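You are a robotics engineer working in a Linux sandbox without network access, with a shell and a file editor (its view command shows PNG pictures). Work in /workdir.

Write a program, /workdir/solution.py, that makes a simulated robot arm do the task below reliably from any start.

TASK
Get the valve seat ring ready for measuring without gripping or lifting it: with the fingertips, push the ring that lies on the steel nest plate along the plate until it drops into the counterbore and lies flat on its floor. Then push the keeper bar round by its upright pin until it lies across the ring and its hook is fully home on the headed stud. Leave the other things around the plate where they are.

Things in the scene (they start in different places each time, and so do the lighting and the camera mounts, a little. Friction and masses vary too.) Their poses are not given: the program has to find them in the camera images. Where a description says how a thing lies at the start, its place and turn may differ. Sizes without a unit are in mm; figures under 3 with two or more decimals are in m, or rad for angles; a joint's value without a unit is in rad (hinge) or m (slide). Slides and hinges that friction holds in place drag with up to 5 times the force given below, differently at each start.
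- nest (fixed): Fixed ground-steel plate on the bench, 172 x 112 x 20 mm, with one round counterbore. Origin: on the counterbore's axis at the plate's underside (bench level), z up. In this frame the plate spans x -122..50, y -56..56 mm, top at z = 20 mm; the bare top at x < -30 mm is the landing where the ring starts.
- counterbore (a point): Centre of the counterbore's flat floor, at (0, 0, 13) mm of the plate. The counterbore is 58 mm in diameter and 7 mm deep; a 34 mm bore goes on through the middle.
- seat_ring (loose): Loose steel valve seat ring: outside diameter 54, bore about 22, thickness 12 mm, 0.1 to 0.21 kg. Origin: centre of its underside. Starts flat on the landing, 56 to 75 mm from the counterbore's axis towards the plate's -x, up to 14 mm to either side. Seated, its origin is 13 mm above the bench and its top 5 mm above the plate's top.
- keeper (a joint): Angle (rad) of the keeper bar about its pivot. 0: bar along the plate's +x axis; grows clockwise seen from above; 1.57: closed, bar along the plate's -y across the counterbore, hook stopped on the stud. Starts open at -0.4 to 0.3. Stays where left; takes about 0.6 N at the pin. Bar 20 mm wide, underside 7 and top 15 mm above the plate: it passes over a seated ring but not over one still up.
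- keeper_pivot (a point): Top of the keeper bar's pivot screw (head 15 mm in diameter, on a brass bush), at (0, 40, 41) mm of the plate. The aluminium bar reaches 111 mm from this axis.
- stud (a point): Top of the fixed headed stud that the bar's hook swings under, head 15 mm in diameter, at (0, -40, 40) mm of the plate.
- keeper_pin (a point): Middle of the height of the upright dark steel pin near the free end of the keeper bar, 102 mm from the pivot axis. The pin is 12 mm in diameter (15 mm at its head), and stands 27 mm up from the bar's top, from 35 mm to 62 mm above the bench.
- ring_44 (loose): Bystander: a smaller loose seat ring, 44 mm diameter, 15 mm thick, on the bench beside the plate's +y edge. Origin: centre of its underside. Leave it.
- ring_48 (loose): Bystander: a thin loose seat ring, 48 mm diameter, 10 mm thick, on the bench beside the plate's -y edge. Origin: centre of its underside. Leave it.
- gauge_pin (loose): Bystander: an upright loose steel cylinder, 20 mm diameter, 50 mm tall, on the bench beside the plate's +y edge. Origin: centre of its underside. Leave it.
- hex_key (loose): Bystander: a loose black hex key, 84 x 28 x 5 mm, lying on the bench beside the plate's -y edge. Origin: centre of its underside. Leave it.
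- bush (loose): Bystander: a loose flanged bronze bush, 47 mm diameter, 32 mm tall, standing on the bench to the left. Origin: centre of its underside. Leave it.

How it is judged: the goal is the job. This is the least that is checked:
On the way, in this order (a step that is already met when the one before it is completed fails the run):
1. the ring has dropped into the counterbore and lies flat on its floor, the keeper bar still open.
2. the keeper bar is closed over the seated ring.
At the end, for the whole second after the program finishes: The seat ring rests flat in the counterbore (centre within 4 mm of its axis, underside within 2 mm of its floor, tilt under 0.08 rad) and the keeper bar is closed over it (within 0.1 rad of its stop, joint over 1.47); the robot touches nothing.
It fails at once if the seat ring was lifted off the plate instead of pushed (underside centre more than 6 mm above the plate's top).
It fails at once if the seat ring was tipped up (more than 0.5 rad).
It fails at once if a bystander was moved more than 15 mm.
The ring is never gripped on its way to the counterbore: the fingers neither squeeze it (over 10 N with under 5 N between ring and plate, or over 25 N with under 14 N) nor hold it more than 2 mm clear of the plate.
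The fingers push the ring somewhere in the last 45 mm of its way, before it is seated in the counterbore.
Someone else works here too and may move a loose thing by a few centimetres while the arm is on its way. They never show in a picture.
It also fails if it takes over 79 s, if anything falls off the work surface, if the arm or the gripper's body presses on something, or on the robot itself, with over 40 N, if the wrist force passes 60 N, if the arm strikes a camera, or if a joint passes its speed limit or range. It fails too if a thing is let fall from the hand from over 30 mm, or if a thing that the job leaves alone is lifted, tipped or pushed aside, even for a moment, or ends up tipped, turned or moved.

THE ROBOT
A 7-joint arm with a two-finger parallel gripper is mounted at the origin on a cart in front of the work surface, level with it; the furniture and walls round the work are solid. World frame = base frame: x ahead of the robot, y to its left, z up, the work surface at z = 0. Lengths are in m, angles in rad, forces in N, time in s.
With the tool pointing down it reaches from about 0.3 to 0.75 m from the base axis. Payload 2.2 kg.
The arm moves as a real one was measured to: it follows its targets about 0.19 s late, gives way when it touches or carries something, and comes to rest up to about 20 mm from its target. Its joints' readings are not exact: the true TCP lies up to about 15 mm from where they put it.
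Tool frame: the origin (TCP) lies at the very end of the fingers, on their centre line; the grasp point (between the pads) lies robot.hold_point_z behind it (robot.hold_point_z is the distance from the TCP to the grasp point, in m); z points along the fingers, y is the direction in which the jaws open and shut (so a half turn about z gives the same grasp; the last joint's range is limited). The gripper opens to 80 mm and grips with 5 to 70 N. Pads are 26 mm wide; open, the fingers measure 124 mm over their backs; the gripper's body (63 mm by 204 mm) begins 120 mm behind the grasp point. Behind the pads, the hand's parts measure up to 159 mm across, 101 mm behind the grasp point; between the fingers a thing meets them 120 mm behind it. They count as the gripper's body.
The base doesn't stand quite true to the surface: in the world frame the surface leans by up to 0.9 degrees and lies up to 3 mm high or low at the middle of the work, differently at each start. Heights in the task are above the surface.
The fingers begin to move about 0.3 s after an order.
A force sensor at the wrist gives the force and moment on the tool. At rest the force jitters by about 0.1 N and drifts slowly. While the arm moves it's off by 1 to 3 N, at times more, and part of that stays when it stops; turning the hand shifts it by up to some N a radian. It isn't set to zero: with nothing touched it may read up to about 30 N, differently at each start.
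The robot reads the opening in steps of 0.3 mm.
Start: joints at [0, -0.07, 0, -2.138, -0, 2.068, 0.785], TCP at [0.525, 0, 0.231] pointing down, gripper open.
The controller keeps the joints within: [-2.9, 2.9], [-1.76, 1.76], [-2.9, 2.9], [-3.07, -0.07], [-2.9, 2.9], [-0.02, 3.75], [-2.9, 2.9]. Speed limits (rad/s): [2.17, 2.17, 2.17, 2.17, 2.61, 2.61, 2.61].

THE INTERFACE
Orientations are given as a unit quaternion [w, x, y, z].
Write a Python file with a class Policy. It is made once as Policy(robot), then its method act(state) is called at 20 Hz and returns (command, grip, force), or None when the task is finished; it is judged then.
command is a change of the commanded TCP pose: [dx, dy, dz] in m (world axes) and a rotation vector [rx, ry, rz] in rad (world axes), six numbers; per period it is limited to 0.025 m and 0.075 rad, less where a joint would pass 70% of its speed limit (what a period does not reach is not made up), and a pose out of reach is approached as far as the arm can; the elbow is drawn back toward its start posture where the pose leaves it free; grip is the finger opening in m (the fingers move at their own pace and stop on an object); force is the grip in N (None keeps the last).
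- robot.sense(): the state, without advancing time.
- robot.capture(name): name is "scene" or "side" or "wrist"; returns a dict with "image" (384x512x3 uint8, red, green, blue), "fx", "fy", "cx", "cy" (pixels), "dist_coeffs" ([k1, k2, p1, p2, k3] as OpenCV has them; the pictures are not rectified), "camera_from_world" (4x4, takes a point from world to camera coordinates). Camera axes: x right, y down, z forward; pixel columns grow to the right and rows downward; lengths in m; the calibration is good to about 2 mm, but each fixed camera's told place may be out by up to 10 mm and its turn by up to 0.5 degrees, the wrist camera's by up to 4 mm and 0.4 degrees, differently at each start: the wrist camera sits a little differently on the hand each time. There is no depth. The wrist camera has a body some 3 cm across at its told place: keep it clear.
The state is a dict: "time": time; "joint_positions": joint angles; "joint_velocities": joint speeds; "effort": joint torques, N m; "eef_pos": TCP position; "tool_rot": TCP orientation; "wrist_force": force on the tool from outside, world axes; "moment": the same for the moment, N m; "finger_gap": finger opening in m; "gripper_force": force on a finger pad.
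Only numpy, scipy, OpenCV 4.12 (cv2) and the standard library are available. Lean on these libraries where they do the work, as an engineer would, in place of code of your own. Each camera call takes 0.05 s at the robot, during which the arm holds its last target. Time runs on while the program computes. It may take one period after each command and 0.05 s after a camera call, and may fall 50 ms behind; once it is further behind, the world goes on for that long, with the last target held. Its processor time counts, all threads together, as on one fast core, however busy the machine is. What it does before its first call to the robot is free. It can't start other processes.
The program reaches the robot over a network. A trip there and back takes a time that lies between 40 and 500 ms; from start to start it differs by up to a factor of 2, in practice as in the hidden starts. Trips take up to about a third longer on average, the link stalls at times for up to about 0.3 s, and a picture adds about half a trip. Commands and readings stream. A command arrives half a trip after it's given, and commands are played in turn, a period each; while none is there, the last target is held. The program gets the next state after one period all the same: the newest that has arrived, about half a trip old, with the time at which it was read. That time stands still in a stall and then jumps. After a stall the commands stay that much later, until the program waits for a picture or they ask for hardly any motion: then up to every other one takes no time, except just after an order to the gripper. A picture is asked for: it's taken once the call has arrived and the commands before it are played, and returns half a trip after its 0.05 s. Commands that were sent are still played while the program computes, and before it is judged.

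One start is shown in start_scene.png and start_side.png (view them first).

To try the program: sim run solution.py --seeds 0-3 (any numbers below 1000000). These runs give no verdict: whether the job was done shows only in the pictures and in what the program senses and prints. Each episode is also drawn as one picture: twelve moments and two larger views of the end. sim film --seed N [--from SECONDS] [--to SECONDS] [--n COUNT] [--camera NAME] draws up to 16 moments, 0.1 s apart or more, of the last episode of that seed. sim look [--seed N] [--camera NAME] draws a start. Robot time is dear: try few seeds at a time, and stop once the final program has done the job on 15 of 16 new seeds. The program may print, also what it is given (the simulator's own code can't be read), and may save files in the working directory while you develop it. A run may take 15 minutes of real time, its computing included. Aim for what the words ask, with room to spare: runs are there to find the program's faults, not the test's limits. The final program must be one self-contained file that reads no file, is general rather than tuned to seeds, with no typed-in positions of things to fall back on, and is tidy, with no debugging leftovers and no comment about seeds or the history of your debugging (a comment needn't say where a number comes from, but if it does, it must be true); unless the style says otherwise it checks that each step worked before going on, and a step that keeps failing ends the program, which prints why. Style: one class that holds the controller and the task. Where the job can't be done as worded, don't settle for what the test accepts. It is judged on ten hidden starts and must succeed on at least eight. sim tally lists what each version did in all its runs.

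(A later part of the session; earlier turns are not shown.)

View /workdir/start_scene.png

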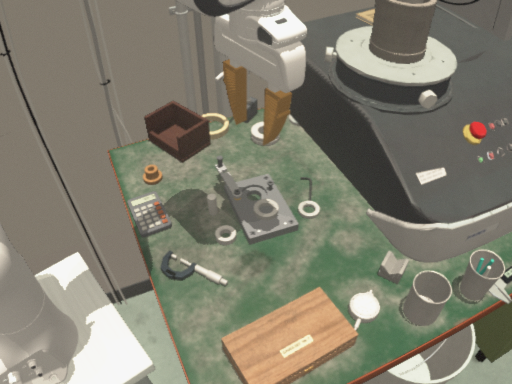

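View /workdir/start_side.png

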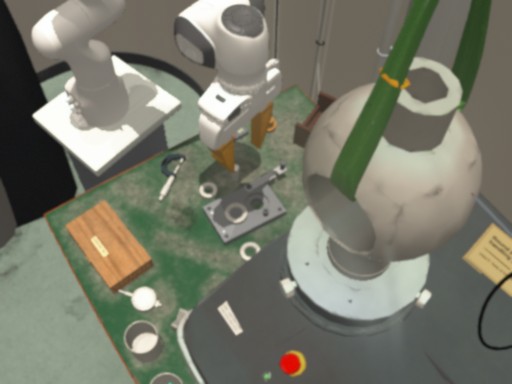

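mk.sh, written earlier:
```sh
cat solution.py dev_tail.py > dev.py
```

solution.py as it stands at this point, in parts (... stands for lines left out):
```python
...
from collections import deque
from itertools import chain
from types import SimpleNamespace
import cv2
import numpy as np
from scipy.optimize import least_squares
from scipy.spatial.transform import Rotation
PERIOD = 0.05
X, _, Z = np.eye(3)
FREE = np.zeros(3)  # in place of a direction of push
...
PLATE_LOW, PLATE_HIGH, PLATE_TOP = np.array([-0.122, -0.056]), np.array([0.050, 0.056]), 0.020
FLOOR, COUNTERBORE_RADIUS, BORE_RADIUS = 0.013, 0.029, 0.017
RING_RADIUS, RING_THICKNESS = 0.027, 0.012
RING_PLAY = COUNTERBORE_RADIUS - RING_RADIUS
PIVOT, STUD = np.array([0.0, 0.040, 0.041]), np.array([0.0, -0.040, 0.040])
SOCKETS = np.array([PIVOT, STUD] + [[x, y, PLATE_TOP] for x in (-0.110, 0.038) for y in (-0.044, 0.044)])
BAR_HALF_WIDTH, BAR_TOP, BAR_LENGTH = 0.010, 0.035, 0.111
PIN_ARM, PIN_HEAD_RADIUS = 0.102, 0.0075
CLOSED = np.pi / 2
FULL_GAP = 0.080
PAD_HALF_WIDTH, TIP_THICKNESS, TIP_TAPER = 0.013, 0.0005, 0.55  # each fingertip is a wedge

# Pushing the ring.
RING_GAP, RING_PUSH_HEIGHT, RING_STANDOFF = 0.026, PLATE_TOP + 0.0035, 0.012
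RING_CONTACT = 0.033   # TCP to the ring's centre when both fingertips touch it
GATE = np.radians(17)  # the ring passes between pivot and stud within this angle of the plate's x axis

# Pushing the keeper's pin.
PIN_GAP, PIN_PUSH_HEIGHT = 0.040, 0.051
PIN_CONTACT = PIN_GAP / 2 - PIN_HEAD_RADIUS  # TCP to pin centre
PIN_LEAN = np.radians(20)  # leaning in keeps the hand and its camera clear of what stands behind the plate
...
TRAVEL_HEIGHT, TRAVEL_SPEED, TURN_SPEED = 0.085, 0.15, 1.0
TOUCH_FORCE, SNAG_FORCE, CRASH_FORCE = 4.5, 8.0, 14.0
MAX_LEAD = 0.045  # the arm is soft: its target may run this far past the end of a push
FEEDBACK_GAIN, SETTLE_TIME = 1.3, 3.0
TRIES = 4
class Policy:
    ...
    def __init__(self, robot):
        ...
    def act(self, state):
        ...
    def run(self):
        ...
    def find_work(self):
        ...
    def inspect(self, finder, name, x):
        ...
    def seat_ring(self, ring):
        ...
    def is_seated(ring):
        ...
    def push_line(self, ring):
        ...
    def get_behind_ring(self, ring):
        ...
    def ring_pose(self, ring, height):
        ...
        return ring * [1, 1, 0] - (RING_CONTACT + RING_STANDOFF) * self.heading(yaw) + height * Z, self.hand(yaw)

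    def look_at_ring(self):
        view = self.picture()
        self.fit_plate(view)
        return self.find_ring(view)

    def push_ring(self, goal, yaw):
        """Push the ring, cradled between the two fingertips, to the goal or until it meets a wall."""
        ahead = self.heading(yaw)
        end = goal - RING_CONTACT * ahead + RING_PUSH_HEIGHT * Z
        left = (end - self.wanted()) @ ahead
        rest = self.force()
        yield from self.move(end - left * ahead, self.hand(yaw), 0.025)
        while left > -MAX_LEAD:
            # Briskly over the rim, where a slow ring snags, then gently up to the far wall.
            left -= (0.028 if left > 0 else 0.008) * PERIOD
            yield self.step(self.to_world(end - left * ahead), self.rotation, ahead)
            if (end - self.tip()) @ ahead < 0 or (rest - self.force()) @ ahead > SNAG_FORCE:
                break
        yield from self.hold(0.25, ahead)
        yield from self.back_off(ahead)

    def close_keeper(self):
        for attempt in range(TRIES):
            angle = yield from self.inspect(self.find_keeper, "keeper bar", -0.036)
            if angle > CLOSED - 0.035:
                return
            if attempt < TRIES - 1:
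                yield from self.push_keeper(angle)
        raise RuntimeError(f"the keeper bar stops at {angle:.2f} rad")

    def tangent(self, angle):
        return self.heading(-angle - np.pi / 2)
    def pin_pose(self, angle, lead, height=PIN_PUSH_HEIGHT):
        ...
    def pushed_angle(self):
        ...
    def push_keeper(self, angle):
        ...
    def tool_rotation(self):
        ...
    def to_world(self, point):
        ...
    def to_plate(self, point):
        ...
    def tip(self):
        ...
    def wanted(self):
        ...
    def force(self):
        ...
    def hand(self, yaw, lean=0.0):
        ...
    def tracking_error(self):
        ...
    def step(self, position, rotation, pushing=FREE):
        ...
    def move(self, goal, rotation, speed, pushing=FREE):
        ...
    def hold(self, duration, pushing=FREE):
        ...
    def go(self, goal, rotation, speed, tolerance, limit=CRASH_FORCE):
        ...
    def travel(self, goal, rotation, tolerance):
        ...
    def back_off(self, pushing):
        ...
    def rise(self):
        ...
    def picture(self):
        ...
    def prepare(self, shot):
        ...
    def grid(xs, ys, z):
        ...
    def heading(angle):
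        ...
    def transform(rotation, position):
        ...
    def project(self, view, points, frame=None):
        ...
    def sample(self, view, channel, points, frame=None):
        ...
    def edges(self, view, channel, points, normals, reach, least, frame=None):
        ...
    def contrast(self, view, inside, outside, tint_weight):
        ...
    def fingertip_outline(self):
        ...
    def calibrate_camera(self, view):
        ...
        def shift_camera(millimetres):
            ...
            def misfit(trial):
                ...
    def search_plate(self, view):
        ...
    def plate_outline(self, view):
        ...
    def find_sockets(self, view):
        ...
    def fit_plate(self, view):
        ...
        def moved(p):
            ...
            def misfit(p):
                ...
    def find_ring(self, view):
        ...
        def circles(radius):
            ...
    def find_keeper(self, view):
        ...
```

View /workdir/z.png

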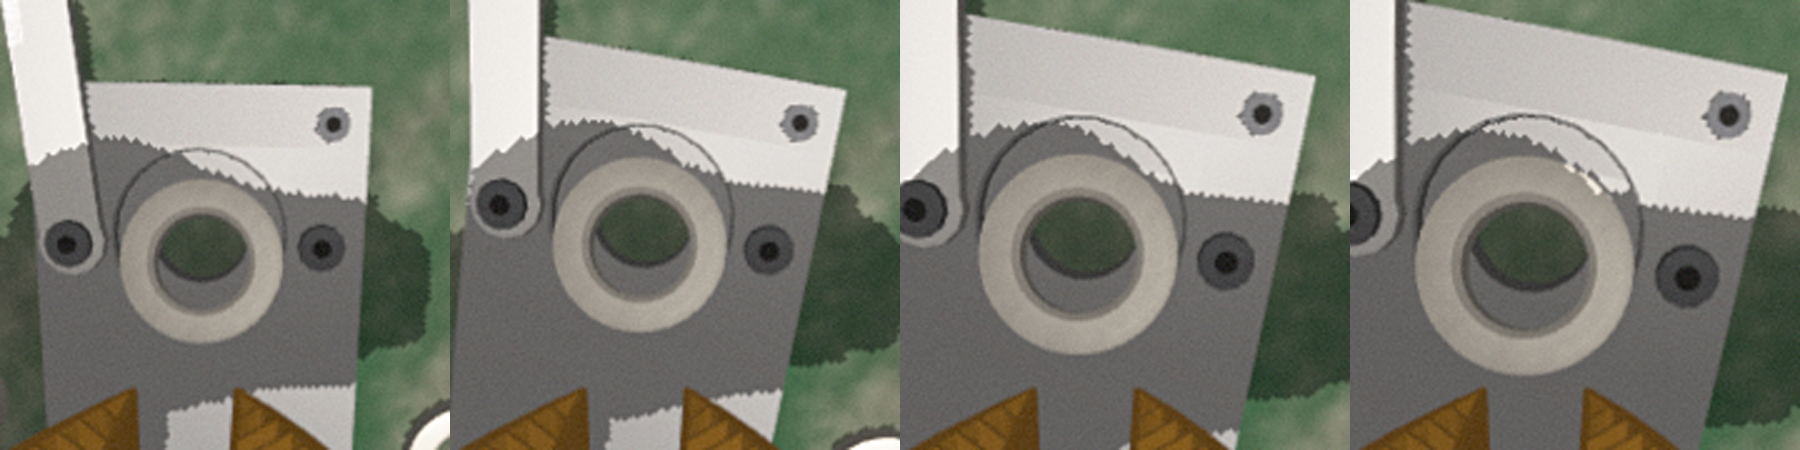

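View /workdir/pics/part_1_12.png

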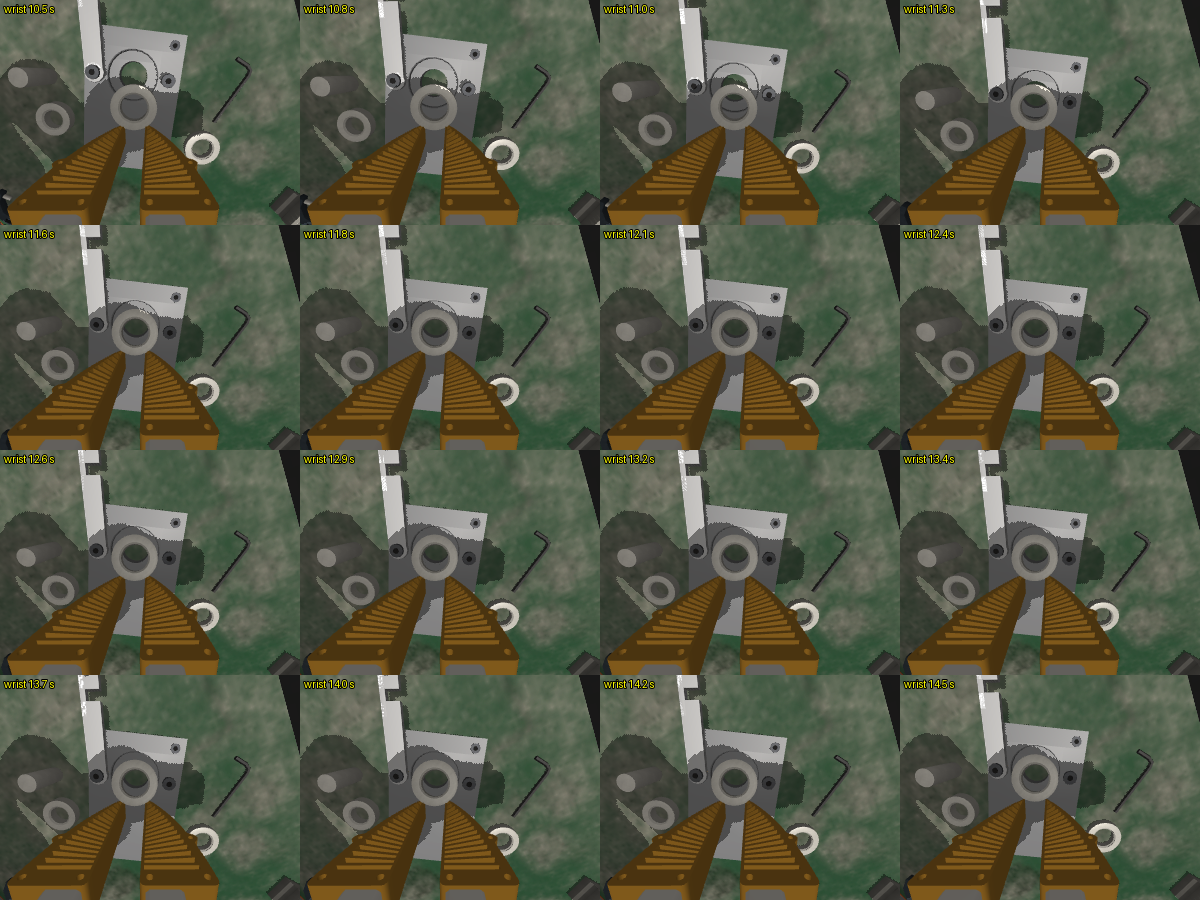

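```bash
cd /workdir; cat > edit.py <<'E'
s=open('solution.py').read()
def rep(a,b):
    global s
    assert s.count(a)==1,a
    s=s.replace(a,b)
a=s.index('    def push_ring'); b=s.index('    def close_keeper')
s=s[:a]+'''    def push_ring(self, goal, yaw):
        """Push the ring, cradled between the two fingertips, to the goal or until it jams.

        As the ring tips over the rim its front edge can catch in the through bore. A brisk push mostly
        carries it across; if resistance builds, the fingers sink, which levers that edge out again.
        """
        ahead = self.heading(yaw)
        end = goal - RING_CONTACT * ahead + RING_PUSH_HEIGHT * Z
        left, sink = (end - self.wanted()) @ ahead, 0.0
        rest = self.force()
        yield from self.move(end - left * ahead, self.hand(yaw), 0.025)
        while left > -MAX_LEAD:
            resistance = (rest - self.force()) @ ahead
            if (end - self.tip()) @ ahead < 0 or resistance > SNAG_FORCE:
                break
            left -= (RING_SPEED if left > 0 else 0.008) * PERIOD
            sink = np.clip(0.0015 * (resistance - 1.5), sink, 0.006)
            yield self.step(self.to_world(end - left * ahead - sink * Z), self.rotation, ahead)
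        yield from self.hold(0.2, ahead)
        yield from self.back_off(ahead)

'''+s[b:]
rep('RING_GAP, RING_PUSH_HEIGHT, RING_STANDOFF = 0.026, PLATE_TOP + 0.0035, 0.012','RING_GAP, RING_PUSH_HEIGHT, RING_STANDOFF, RING_SPEED = 0.026, PLATE_TOP + 0.0045, 0.012, 0.040')
open('solution.py','w').write(s)
E
python3 edit.py; sh mk.sh; (cat dev.py; cat <<'E'
RING_SPEED=0.012
_P3=Policy
class Policy(_P3):
    def close_keeper(s):
        return; yield
E
) > devs.py; sim run devs.py --seeds 12-15 | grep -v "True plate"
cat > t13.py <<'E'
import pickle,glob,sys,numpy as np,cv2
np.set_printoptions(precision=1,suppress=True,linewidth=200)
for f in sorted(glob.glob('data/run*'))[-int(sys.argv[1]):]:
    log,pics,mount=pickle.load(open(f,'rb'))
    print(mount[:3,3]*1e3,len(pics))
    F0=None;rows=[]
    for i,(st,ref,b,T,name) in enumerate(log):
        if 'push_ring' in name and 'rise' not in name:
            if F0 is None: F0=st['wrist_force']
            R=T[:3,:3]; tip=(st['eef_pos']-T[:3,3])@R*1e3; F=(st['wrist_force']-F0)@R
            if tip[0]>-46 and i%3==0: rows.append((tip[0],tip[2],-F[0],F[2]))
    print(np.array(rows).T)
E
python3 t13.py 4
```

```text
seed 12: ran (20.97 s, 0.57 s of it while the program computed)
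  peaks (forces smoothed over 0.04 s; joint_speed as a share of its limit): {'wrist_N': 2.18, 'joint_speed': 0.32}
  printed:
    mount [-1.1 -1.2 -3. ]
         ring [-68.3  -7.7  32.4] [0.68, 0.63, 81, 75]
         ring [-68.4  -7.5  31. ] [0.95, 0.75, 90, 90]
         ring [-68.4  -7.4  31.1] [0.95, 0.74, 90, 89]
         ring [-68.5  -7.4  30.9] [0.95, 0.81, 89, 89]
         ring [ 1.6  1.4 23.6] [0.93, 0.78, 90, 84]
    Done: the ring is seated and the keeper is closed over it.
seed 13: ran (22.07 s, 0.55 s of it while the program computed)
  peaks (forces smoothed over 0.04 s; joint_speed as a share of its limit): {'wrist_N': 1.75, 'joint_speed': 0.25}
  printed:
    mount [ 1.5 -0.4 -1.2]
         ring [-74.1   7.4  30.7] [0.95, 0.99, 90, 89]
         ring [-74.1   7.4  30.9] [0.96, 0.99, 90, 90]
         ring [-74.2   7.3  31.1] [0.98, 0.98, 90, 90]
         ring [-74.1   7.3  31.1] [0.98, 0.99, 90, 90]
         ring [-2.1 -1.1 23.9] [0.98, 0.99, 90, 89]
    Done: the ring is seated and the keeper is closed over it.
seed 14: ran (19.54 s, 0.6 s of it while the program computed)
  peaks (forces smoothed over 0.04 s; joint_speed as a share of its limit): {'wrist_N': 1.31, 'joint_speed': 0.4}
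  printed:
    mount [ 0.2  1.  -0. ]
         ring [-62.7   1.   31.7] [0.84, 0.91, 90, 81]
         ring [-62.8   1.4  30.8] [0.96, 0.98, 90, 90]
         ring [-62.8   1.4  31. ] [0.98, 0.98, 90, 90]
         ring [-62.8   1.4  31.3] [0.98, 0.98, 90, 90]
         ring [ 2.   0.2 24.6] [0.99, 0.98, 90, 90]
    Done: the ring is seated and the keeper is closed over it.
seed 15: ran (21.25 s, 0.57 s of it while the program computed)
  peaks (forces smoothed over 0.04 s; joint_speed as a share of its limit): {'wrist_N': 2.23, 'joint_speed': 0.3}
  printed:
    mount [-4.3 -0.4 -2.6]
         ring [-64.4  -9.6  29.9] [0.91, 0.93, 88, 88]
         ring [-64.2  -9.7  30.6] [0.98, 0.99, 90, 90]
         ring [-64.2  -9.8  30.8] [0.99, 0.99, 90, 90]
         ring [-64.3  -9.8  31. ] [0.99, 0.96, 90, 90]
         ring [ 1.9  1.3 23.4] [0.98, 0.98, 90, 86]
    Done: the ring is seated and the keeper is closed over it.
seed 12 drawn, picture: /workdir/pics/film_23_12.png
seed 13 drawn, picture: /workdir/pics/film_23_13.png
seed 14 drawn, picture: /workdir/pics/film_23_14.png
seed 15 drawn, picture: /workdir/pics/film_23_15.png
4 run
[ 0.2  1.  -0. ] 5
[[-45.4 -43.4 -41.8 -41.2 -39.3 -36.  -34.3 -33.6 -32.4 -31.3 -30.5 -29.4 -27.9 -27.7]
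 [ 24.5  24.3  24.   23.8  23.9  24.1  24.2  24.2  24.2  24.2  24.4  24.9  25.3  25.3]
 [ -0.2   0.2   0.6   1.3   0.1   0.3   0.2   0.7   0.2   0.9   1.1   0.6   0.4  -0.1]
 [ -0.1  -0.1  -0.3  -0.1  -0.3  -0.2   0.    0.3   0.1  -0.    0.4   0.7   0.7   0.5]]
[-4.3 -0.4 -2.6] 5
[[-45.4 -43.2 -41.6 -39.8 -37.8 -36.2 -34.4 -33.5 -32.3 -31.5 -31.  -30.7 -30.6 -30.5 -30.9]
 [ 24.7  24.4  24.2  24.1  24.2  24.2  24.2  24.2  24.3  24.2  24.3  24.2  24.2  24.1  24.1]
 [  0.3   0.2   0.3  -0.    0.3   0.1   0.5   0.5   0.4   1.2   1.1   1.6   2.2   2.7   1.2]
 [ -0.4  -0.2  -0.3   0.   -0.4   0.1  -0.   -0.2  -0.2   0.2   0.1  -0.2   0.2   0.1   0. ]]
[ 1.5 -0.4 -1.2] 5
[[-44.7 -43.2 -41.5 -39.7 -37.7 -35.7 -34.1 -32.3 -30.9 -29.8 -28.6 -27.6 -27.6]
 [ 24.8  24.6  24.4  24.4  24.5  24.5  24.5  24.7  24.8  24.8  24.9  24.8  24.8]
 [  0.1   0.3   0.5   0.5   0.    0.2   0.   -0.    0.1   0.2   0.1   0.5   0. ]
 [ -0.1  -0.5  -0.   -0.4  -0.4  -0.1  -0.1  -0.1  -0.    0.4   0.2   0.5   0.3]]
[-1.1 -1.2 -3. ] 5
[[-45.7 -43.5 -42.3 -41.7 -41.1 -39.2 -35.2 -33.1 -32.4 -31.6 -31.4 -31.1 -30.9 -30.9 -32.6]
 [ 24.8  24.6  24.3  24.1  23.9  24.2  24.5  24.4  24.1  24.   24.   24.   24.   24.   23.8]
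 [  0.2   0.4   1.1   1.3   2.    0.3   0.2   0.4   0.7   1.1   1.5   1.9   2.    2.2   0.3]
 [ -0.2   0.1  -0.   -0.2  -0.5  -0.2   0.3  -0.1  -0.    0.3   0.5   0.3   0.4   0.6   0.1]]
```

```bash
cd /workdir; sim run dev.py --seeds 12 | grep -v "True plate"; sim run dev.py --seeds 16-22 | grep -v "True plate"; python3 t13.py 8
```

```text
seed 12: ran (36.39 s, 0.64 s of it while the program computed)
  peaks (forces smoothed over 0.04 s; joint_speed as a share of its limit): {'wrist_N': 9.85, 'joint_speed': 0.5}
  printed:
    mount [-1.1 -1.2 -3. ]
         ring [-68.3  -7.7  32.4] [0.68, 0.63, 81, 75]
         ring [-68.4  -7.5  31. ] [0.95, 0.75, 90, 90]
         ring [-68.4  -7.4  31.1] [0.95, 0.74, 90, 89]
         ring [-68.5  -7.4  30.9] [0.95, 0.81, 89, 89]
         ring [ 2.   0.8 24.3] [0.94, 0.8, 90, 87]
         keeper -0.11 (1.88, 0.31)
         keeper 1.575 (1.35, 0.33)
    Done: the ring is seated and the keeper is closed over it.
seed 12 drawn, picture: /workdir/pics/film_24_12.png
1 run
seed 16: ran (31.94 s, 0.64 s of it while the program computed)
  peaks (forces smoothed over 0.04 s; joint_speed as a share of its limit): {'wrist_N': 11.0, 'joint_speed': 0.5}
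  printed:
    mount [-1.2  2.  -1.6]
         ring [-63.4 -13.1  29.6] [0.95, 0.98, 90, 89]
         ring [-63.4 -13.2  30.5] [0.96, 0.96, 90, 90]
         ring [-63.4 -13.2  30.5] [0.97, 0.97, 89, 86]
         ring [-63.3 -13.3  30.8] [0.95, 0.97, 90, 88]
         ring [ 2.   1.  24.5] [0.98, 0.97, 90, 88]
         keeper 0.075 (1.74, 0.47)
         keeper 1.57 (1.65, 0.34)
    Done: the ring is seated and the keeper is closed over it.
seed 17: ran (35.8 s, 0.76 s of it while the program computed)
  peaks (forces smoothed over 0.04 s; joint_speed as a share of its limit): {'wrist_N': 9.32, 'joint_speed': 0.55}
  printed:
    mount [-1.1 -2.2 -3.6]
         ring None [0.45, 0.47]
         ring [-77.8  12.3  31.3] [0.97, 0.97, 90, 90]
         ring [-77.8  12.2  31.3] [0.98, 0.98, 90, 90]
         ring [-77.8  12.3  31.1] [0.99, 0.99, 90, 90]
         ring [-77.7  12.4  31.2] [0.99, 0.96, 90, 90]
         ring [ 2.2 -0.4 26. ] [0.98, 0.97, 90, 87]
         keeper -0.15 (1.84, 0.41)
         keeper 1.57 (1.38, 0.49)
    Done: the ring is seated and the keeper is closed over it.
seed 18: ran (33.07 s, 0.63 s of it while the program computed)
  peaks (forces smoothed over 0.04 s; joint_speed as a share of its limit): {'wrist_N': 10.49, 'joint_speed': 0.51}
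  printed:
    mount [-0.1  2.1 -2.1]
         ring [-71.6   0.2  34.4] [0.95, 0.99, 90, 83]
         ring [-72.4   1.2  30.9] [0.97, 0.94, 89, 88]
         ring [-72.3   1.1  31.1] [0.97, 0.96, 90, 88]
         ring [-72.4   1.2  31.2] [0.98, 0.93, 88, 88]
         ring [ 1.8 -0.3 23.7] [0.97, 0.93, 87, 86]
         keeper 0.105 (1.74, 0.49)
         keeper 1.57 (1.39, 0.41)
    Done: the ring is seated and the keeper is closed over it.
seed 19: ran (31.7 s, 0.67 s of it while the program computed)
  peaks (forces smoothed over 0.04 s; joint_speed as a share of its limit): {'wrist_N': 8.64, 'joint_speed': 0.51}
  printed:
    mount [-2.7 -0.1 -0.3]
         ring [-69.    5.9  31.6] [0.86, 0.72, 85, 80]
         ring [-69.1   6.2  30.8] [0.98, 0.99, 90, 90]
         ring [-69.    6.3  30.9] [0.98, 0.99, 90, 90]
         ring [-69.    6.2  31. ] [0.99, 0.99, 90, 90]
         ring [ 1.9  0.9 24.3] [0.99, 0.99, 90, 90]
         keeper -0.14 (1.82, 0.39)
         keeper 1.57 (1.16, 0.28)
    Done: the ring is seated and the keeper is closed over it.
seed 20: ran (30.96 s, 0.57 s of it while the program computed)
  peaks (forces smoothed over 0.04 s; joint_speed as a share of its limit): {'wrist_N': 8.45, 'joint_speed': 0.5}
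  printed:
    mount [-0.5 -0.3 -0.9]
         ring [-67.2 -12.   30.7] [0.98, 0.99, 90, 90]
         ring [-67.4 -12.   30.9] [0.83, 0.62, 84, 79]
         ring [-67.2 -12.   31.4] [0.9, 0.54, 84, 77]
         ring [-67.1 -12.   31.5] [0.98, 0.98, 89, 87]
         ring [ 2.1  0.5 24.3] [1.0, 0.99, 90, 86]
         keeper 0.245 (1.67, 0.45)
         keeper 1.575 (1.45, 0.39)
    Done: the ring is seated and the keeper is closed over it.
seed 21: ran (34.49 s, 0.57 s of it while the program computed)
  peaks (forces smoothed over 0.04 s; joint_speed as a share of its limit): {'wrist_N': 11.47, 'joint_speed': 0.49}
  printed:
    mount [-0.2 -1.7 -1.4]
         ring [-63.   13.3  31.3] [0.89, 0.95, 86, 84]
         ring [-63.1  13.7  30.2] [0.95, 0.97, 89, 88]
         ring [-63.1  13.6  30.8] [0.96, 0.97, 90, 90]
         ring [-63.1  13.7  30.7] [0.97, 0.98, 90, 90]
         ring [ 2.1  0.  24.8] [0.99, 0.92, 90, 90]
         keeper -0.1 (1.85, 0.28)
         keeper 1.575 (1.19, 0.33)
    Done: the ring is seated and the keeper is closed over it.
seed 22: ran (31.94 s, 0.58 s of it while the program computed)
  peaks (forces smoothed over 0.04 s; joint_speed as a share of its limit): {'wrist_N': 8.45, 'joint_speed': 0.49}
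  printed:
    mount [0.2 0.2 1.1]
         ring [-77.   13.2  30. ] [0.9, 0.86, 86, 83]
         ring [-77.2  13.1  30.3] [0.95, 0.99, 86, 78]
         ring [-77.2  13.   30.4] [0.96, 0.99, 85, 81]
         ring [-77.   13.   30.8] [0.98, 0.99, 85, 82]
         ring [ 1.7  0.3 24.7] [1.0, 0.95, 90, 87]
         keeper 0.16 (1.78, 0.39)
         keeper 1.575 (1.49, 0.48)
    Done: the ring is seated and the keeper is closed over it.
seed 16 drawn, picture: /workdir/pics/film_31_16.png
seed 17 drawn, picture: /workdir/pics/film_31_17.png
seed 18 drawn, picture: /workdir/pics/film_31_18.png
seed 19 drawn, picture: /workdir/pics/film_31_19.png
seed 20 drawn, picture: /workdir/pics/film_31_20.png
seed 21 drawn, picture: /workdir/pics/film_31_21.png
seed 22 drawn, picture: /workdir/pics/film_31_22.png
7 run
[-1.1 -1.2 -3. ] 7
[[-40.5 -40.4 -40.3 -40.3 -38.7 -31.9 -31.3 -31.3 -31.2 -31.1 -31.9]
 [ 23.5  23.3  23.3  23.4  22.6  21.5  21.6  21.6  21.6  21.7  21.6]
 [  4.    3.8   4.6   5.1   0.8   2.7   2.9   3.    3.2   3.5   0.1]
 [  1.    1.2   1.    1.   -0.3   2.4   2.    2.1   1.8   1.9   1.4]]
[-2.7 -0.1 -0.3] 7
[[-43.2 -38.7 -32.1 -31.  -31.  -30.9 -30.9 -32.8]
 [ 24.   22.9  23.   22.7  22.8  22.8  22.8  21.9]
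 [  0.2   0.4   0.5   1.9   2.    2.1   2.1   0.1]
 [ -0.5  -0.6   0.    0.4  -0.1   0.1   0.1  -0.2]]
[-0.1  2.1 -2.1] 7
[[-43.5 -39.2 -33.9 -32.1 -32.  -31.8 -31.5 -31.  -30.2 -31.4]
 [ 23.7  23.   23.1  23.1  23.1  23.2  23.2  23.4  23.5  23.3]
 [  0.3   0.1  -0.    0.4   1.1   1.6   1.7   1.8   1.6  -0.2]
 [ -0.1  -0.2  -0.2  -0.1  -0.3  -0.3  -0.1  -0.5  -0.5   0.2]]
[-1.2  2.  -1.6] 7
[[-41.4 -36.9 -31.8 -30.6 -30.5 -30.1 -30.1 -30.9]
 [ 23.2  22.9  22.9  22.8  22.9  23.   23.   22.9]
 [  0.3   0.2   0.1   0.7   1.    1.3   1.4  -0.1]
 [  0.4   0.1   0.1   0.3   0.2  -0.    0.1   0.1]]
[-1.1 -2.2 -3.6] 8
[[-41.  -35.3 -32.4 -31.4 -30.9 -30.6 -30.5 -30.5 -31.9]
 [ 23.1  23.   23.   23.   23.1  23.1  23.2  23.2  23. ]
 [  0.7  -0.3   0.1   0.5   0.7   1.3   1.6   1.7  -0.5]
 [ -0.2  -0.3   0.4   0.2  -0.2  -0.3   0.   -0.4   0.1]]
[-0.5 -0.3 -0.9] 7
[[-40.  -34.3 -31.1 -31.1 -30.7 -30.5 -30.6 -33.5]
 [ 23.1  23.   22.8  22.8  22.9  22.9  22.9  22.8]
 [  0.2   0.    0.5   0.8   0.8   1.5   1.1   0.3]
 [ -0.4  -0.1  -0.1  -0.2  -0.2  -0.2  -0.1  -0.2]]
[0.2 0.2 1.1] 7
[[-45.1 -38.9 -33.7 -31.8 -31.2 -30.8 -30.5 -30.6 -33.2]
 [ 24.1  24.   23.8  23.5  23.5  23.6  23.6  23.6  23.1]
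 [  0.4   0.3   0.5   0.3   1.1   1.4   1.3   1.2  -0.2]
 [  0.5  -0.4   0.2   0.3   0.3  -0.    0.1   0.3  -0.6]]
[-0.2 -1.7 -1.4] 7
[[-40.7 -34.8 -32.2 -30.8 -30.6 -30.3 -30.2 -30.3]
 [ 23.3  23.2  23.   23.   23.   23.1  23.1  23.1]
 [  0.7  -0.2   0.5   0.9   1.4   2.    1.9   1.7]
 [  0.   -0.    0.2   0.4   0.3   0.2   0.4   0.4]]
```

```bash
cd /workdir; sim run dev.py --seeds 131 | grep -v "True plate"; sim run dev.py --seeds 151 | grep -v "True plate"
(cat dev.py; cat <<'E'
_P3=Policy
class Policy(_P3):
    # shove the ring well off line first, then hand the task a stale position
    def seat_ring(s, ring):
        s.gap=RING_GAP; side=1 if ring[1]>0 else -1
        s.push_line=lambda r:(np.array([-.052,side*.034,0]),np.arctan2(side*.034-r[1],-.052-r[0]))
        r,ready=yield from s.get_behind_ring(ring)
        yield from s.push_ring(*s.push_line(r))
        del s.push_line
        print('--- shoved', s.state['time'])
        yield from super().seat_ring(ring)
E
) > devs.py; sim run devs.py --seeds 2-3 | grep -v "True plate"
```

```text
seed 131: ran (33.92 s, 0.57 s of it while the program computed)
  peaks (forces smoothed over 0.04 s; joint_speed as a share of its limit): {'wrist_N': 11.89, 'joint_speed': 0.51}
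  printed:
    mount [-2.2 -2.7  0.8]
         ring [-81.4  23.6  30.7] [0.94, 0.99, 85, 81]
         ring [-81.5  23.3  30.9] [0.97, 0.99, 90, 89]
         ring [-81.5  23.4  30.6] [0.98, 0.98, 89, 89]
         ring [-81.4  23.6  30.8] [0.94, 0.99, 90, 89]
         ring [-2.2  1.6 23.3] [0.99, 0.97, 90, 77]
         keeper 0.14 (1.77, 0.44)
         keeper 1.57 (1.44, 0.31)
    Done: the ring is seated and the keeper is closed over it.
seed 131 drawn, picture: /workdir/pics/film_32_131.png
1 run
seed 151: ran (33.2 s, 0.6 s of it while the program computed)
  peaks (forces smoothed over 0.04 s; joint_speed as a share of its limit): {'wrist_N': 9.0, 'joint_speed': 0.49}
  printed:
    mount [-3.   0.7 -1.1]
         ring [-88.9   3.2  30.1] [0.94, 0.98, 89, 89]
         ring [-89.    2.9  31.1] [0.97, 0.97, 90, 88]
         ring [-88.9   3.   31.2] [0.98, 0.97, 90, 88]
         ring [-88.9   3.   31.2] [0.98, 0.97, 90, 88]
         ring [ 1.6  1.2 24. ] [0.99, 0.99, 90, 82]
         keeper -0.355 (1.83, 0.24)
         keeper 1.57 (1.34, 0.46)
    Done: the ring is seated and the keeper is closed over it.
seed 151 drawn, picture: /workdir/pics/film_33_151.png
1 run
seed 2: ran (62.43 s, 1.41 s of it while the program computed)
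  peaks (forces smoothed over 0.04 s; joint_speed as a share of its limit): {'wrist_N': 11.33, 'joint_speed': 0.51}
  printed:
    mount [0.1 1.9 0.9]
         ring [-73.4  13.8  33.5] [0.95, 0.98, 90, 90]
         ring [-73.7  14.7  30.9] [0.99, 0.99, 90, 87]
         ring [-73.9  14.6  30.7] [0.99, 0.99, 90, 89]
         ring [-73.7  14.7  30.7] [0.97, 0.94, 90, 88]
    --- shoved 11.925
         ring [-48.   38.7  31.3] [0.97, 0.98, 90, 87]
         ring [-47.9  38.6  32.1] [0.66, 0.63, 76, 72]
         ring [-48.   38.8  31.1] [0.56, 0.35, 71, 68]
         ring [-48.   38.7  31. ] [0.63, 0.61, 75, 75]
         ring [-36.3  -5.9  31.5] [0.99, 0.99, 90, 86]
         ring [-36.4  -6.   31. ] [0.99, 0.99, 90, 83]
         ring [-36.4  -6.   31.3] [0.99, 0.99, 90, 90]
         ring [-36.3  -6.1  31.4] [0.99, 0.93, 90, 88]
         ring [ 2.1 -0.2 24.2] [1.0, 0.99, 90, 86]
         keeper -0.325 (1.87, 0.3)
         keeper 1.565 (1.57, 0.35)
    Done: the ring is seated and the keeper is closed over it.
seed 3: ran (60.79 s, 1.41 s of it while the program computed)
  peaks (forces smoothed over 0.04 s; joint_speed as a share of its limit): {'wrist_N': 9.9, 'joint_speed': 0.51}
  printed:
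    mount [-0.6 -0.4 -1.9]
         ring [-58.4  -9.5  33.8] [0.94, 0.99, 90, 87]
         ring [-58.8  -9.2  31. ] [0.87, 0.57, 90, 85]
         ring [-58.8  -9.2  31.2] [0.84, 0.37, 89, 85]
         ring [-58.7  -9.1  30.9] [0.84, 0.61, 90, 90]
    --- shoved 11.3083
         ring [-49.9 -39.3  30.5] [0.68, 0.63, 89, 78]
         ring [-49.6 -39.1  31.2] [0.84, 0.79, 89, 81]
         ring [-49.7 -39.2  31.1] [0.85, 0.83, 89, 83]
         ring [-49.8 -39.2  31.2] [0.88, 0.76, 89, 83]
         ring [-42.    5.5  31.3] [0.87, 0.72, 90, 85]
         ring [-42.2   5.4  31.1] [0.83, 0.68, 88, 80]
         ring [-42.2   5.5  31.1] [0.88, 0.68, 88, 86]
         ring [-42.2   5.5  31.2] [0.86, 0.62, 88, 85]
         ring [ 1.9 -0.2 23. ] [0.8, 0.58, 90, 87]
         keeper 0.075 (1.73, 0.53)
         keeper 1.57 (1.19, 0.41)
    Done: the ring is seated and the keeper is closed over it.
seed 2 drawn, picture: /workdir/pics/film_35_2.png
seed 3 drawn, picture: /workdir/pics/film_35_3.png
2 run
```

```bash
cd /workdir; cat > t14.py <<'E'
import pickle,glob,sys,numpy as np,cv2
from solution import *
np.set_printoptions(precision=2,suppress=True,linewidth=200)
def con(P,v,i,o,w,fl):
    l,t=(P.sample(v,c,i)-P.sample(v,c,o) for c in (v.light,v.tint))
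    return np.nan_to_num(np.tanh(l/.2+np.maximum(w*t,fl))).mean(1)
res=[];worst=[]
for f in sorted(glob.glob('data/run*')):
    log,pics,mount=pickle.load(open(f,'rb')); P=Policy(None); P.mount=mount
    for k,(c,st,T) in enumerate(pics[:-1]):
        if k==0: continue
        P.plate=T; v=P.prepare(c); ok=P.fit_plate(v)
        if not ok: print('fit failed',f,k,P.dbg[:3])
        n=P.heading(np.linspace(0,2*np.pi,32,endpoint=False))
        C=P.grid(np.arange(-.12,.02,.002),np.arange(-.054,.054,.002),0).reshape(-1,3); sunk=np.linalg.norm(C,axis=1)<.005; C[:,2]=np.where(sunk,.025,.032)
        ci=lambda r:C[:,None]+r*n; row=[]
        for fl in (-9,-.3):
            s=con(P,v,ci(.0255),ci(.0285),15,fl)+con(P,v,ci(.022),ci(.032),15,fl)
            b=C[s.argmax()]; row+=[s.max(),s[np.linalg.norm(C-b,axis=1)>.025].max(), s[sunk].max() if np.linalg.norm(b[:2])>.04 else 0]
        res.append(row); worst.append((row[3],c['image']))
res=np.array(res); print(len(res)); print(np.sort(res,0)[:6]); print(np.sort(res,0)[-6:])
worst.sort(key=lambda x:x[0]); cv2.imwrite('m.png',np.hstack([w[1][...,::-1] for w in worst[:4]]))
E
python3 t14.py
```

View /workdir/m.png

```text
173
[[0.91 0.38 0.   1.14 0.53 0.  ]
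 [1.22 0.41 0.   1.22 0.55 0.  ]
 [1.25 0.42 0.   1.4  0.56 0.  ]
 [1.3  0.42 0.   1.43 0.56 0.  ]
 [1.31 0.43 0.   1.43 0.59 0.  ]
 [1.38 0.43 0.   1.44 0.6  0.  ]]
[[1.99 1.02 0.93 1.99 1.12 0.93]
 [1.99 1.02 0.94 1.99 1.12 0.97]
 [1.99 1.05 0.97 1.99 1.13 0.97]
 [1.99 1.08 0.97 1.99 1.14 0.97]
 [1.99 1.08 1.05 1.99 1.14 1.08]
 [1.99 1.1  1.1  1.99 1.14 1.13]]
```

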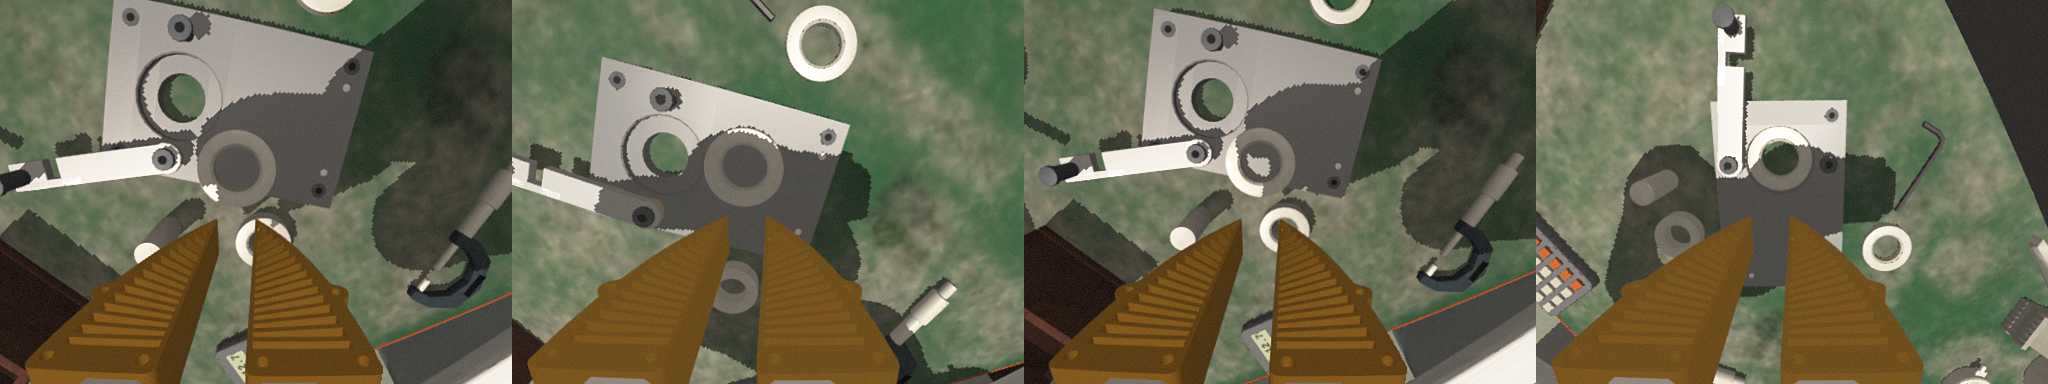

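```bash
cd /workdir; cat > t15.py <<'E'
import pickle,glob,sys,numpy as np,cv2
from solution import *
np.set_printoptions(precision=3,suppress=True,linewidth=200)
T_,F_=[],[]
n=Policy.heading(np.linspace(0,2*np.pi,90,endpoint=False))
def feat(P,v,c):
    o=[]
    for ch in (v.light,v.tint):
        a=P.sample(v,ch,(c+.022*n)[None])-P.sample(v,ch,(c+.032*n)[None]); o.append(np.nanmedian(a))
    return o+[o[0]/.35+o[1]/.045]
def one(P,v):
    r=P.find_ring(v)
    if r is None: return
    T_.append(feat(P,v,r))
    if np.linalg.norm(r[:2])>.05:
        F_.append(max((feat(P,v,np.array([x,y,.025])) for x in(-.003,0,.003) for y in (-.003,0,.003)),key=lambda f:f[2]))
for f in sorted(glob.glob('data/run*')):
    log,pics,mount=pickle.load(open(f,'rb')); P=Policy(None); P.mount=mount
    for k,(c,st,T) in enumerate(pics[1:-1]):
        P.plate=T; v=P.prepare(c); P.fit_plate(v); one(P,v)
d=pickle.load(open(sorted(glob.glob('data/start*'))[1],'rb'))
for f in sorted(glob.glob('looks/*.png')):
    c=dict(d['wrist']); c['image']=cv2.imread(f)[...,::-1]
    P=Policy(None); P.state=d['st']; v=P.prepare(c); P.calibrate_camera(v); P.search_plate(v); P.fit_plate(v); one(P,v)
print(len(T_),len(F_),np.median(T_,0)); print(np.sort(T_,0)[:6]); print(np.sort(F_,0)[-6:])
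E
python3 t15.py
```

```text
233 165 [0.35  0.051 2.125]
[[ 0.202 -0.023  0.473]
 [ 0.26  -0.011  0.596]
 [ 0.26  -0.008  0.627]
 [ 0.262 -0.006  0.685]
 [ 0.264  0.001  0.716]
 [ 0.267  0.002  0.759]]
[[0.246 0.006 0.699]
 [0.25  0.006 0.784]
 [0.271 0.006 0.799]
 [0.277 0.007 0.838]
 [0.285 0.007 0.841]
 [0.309 0.01  0.968]]
```

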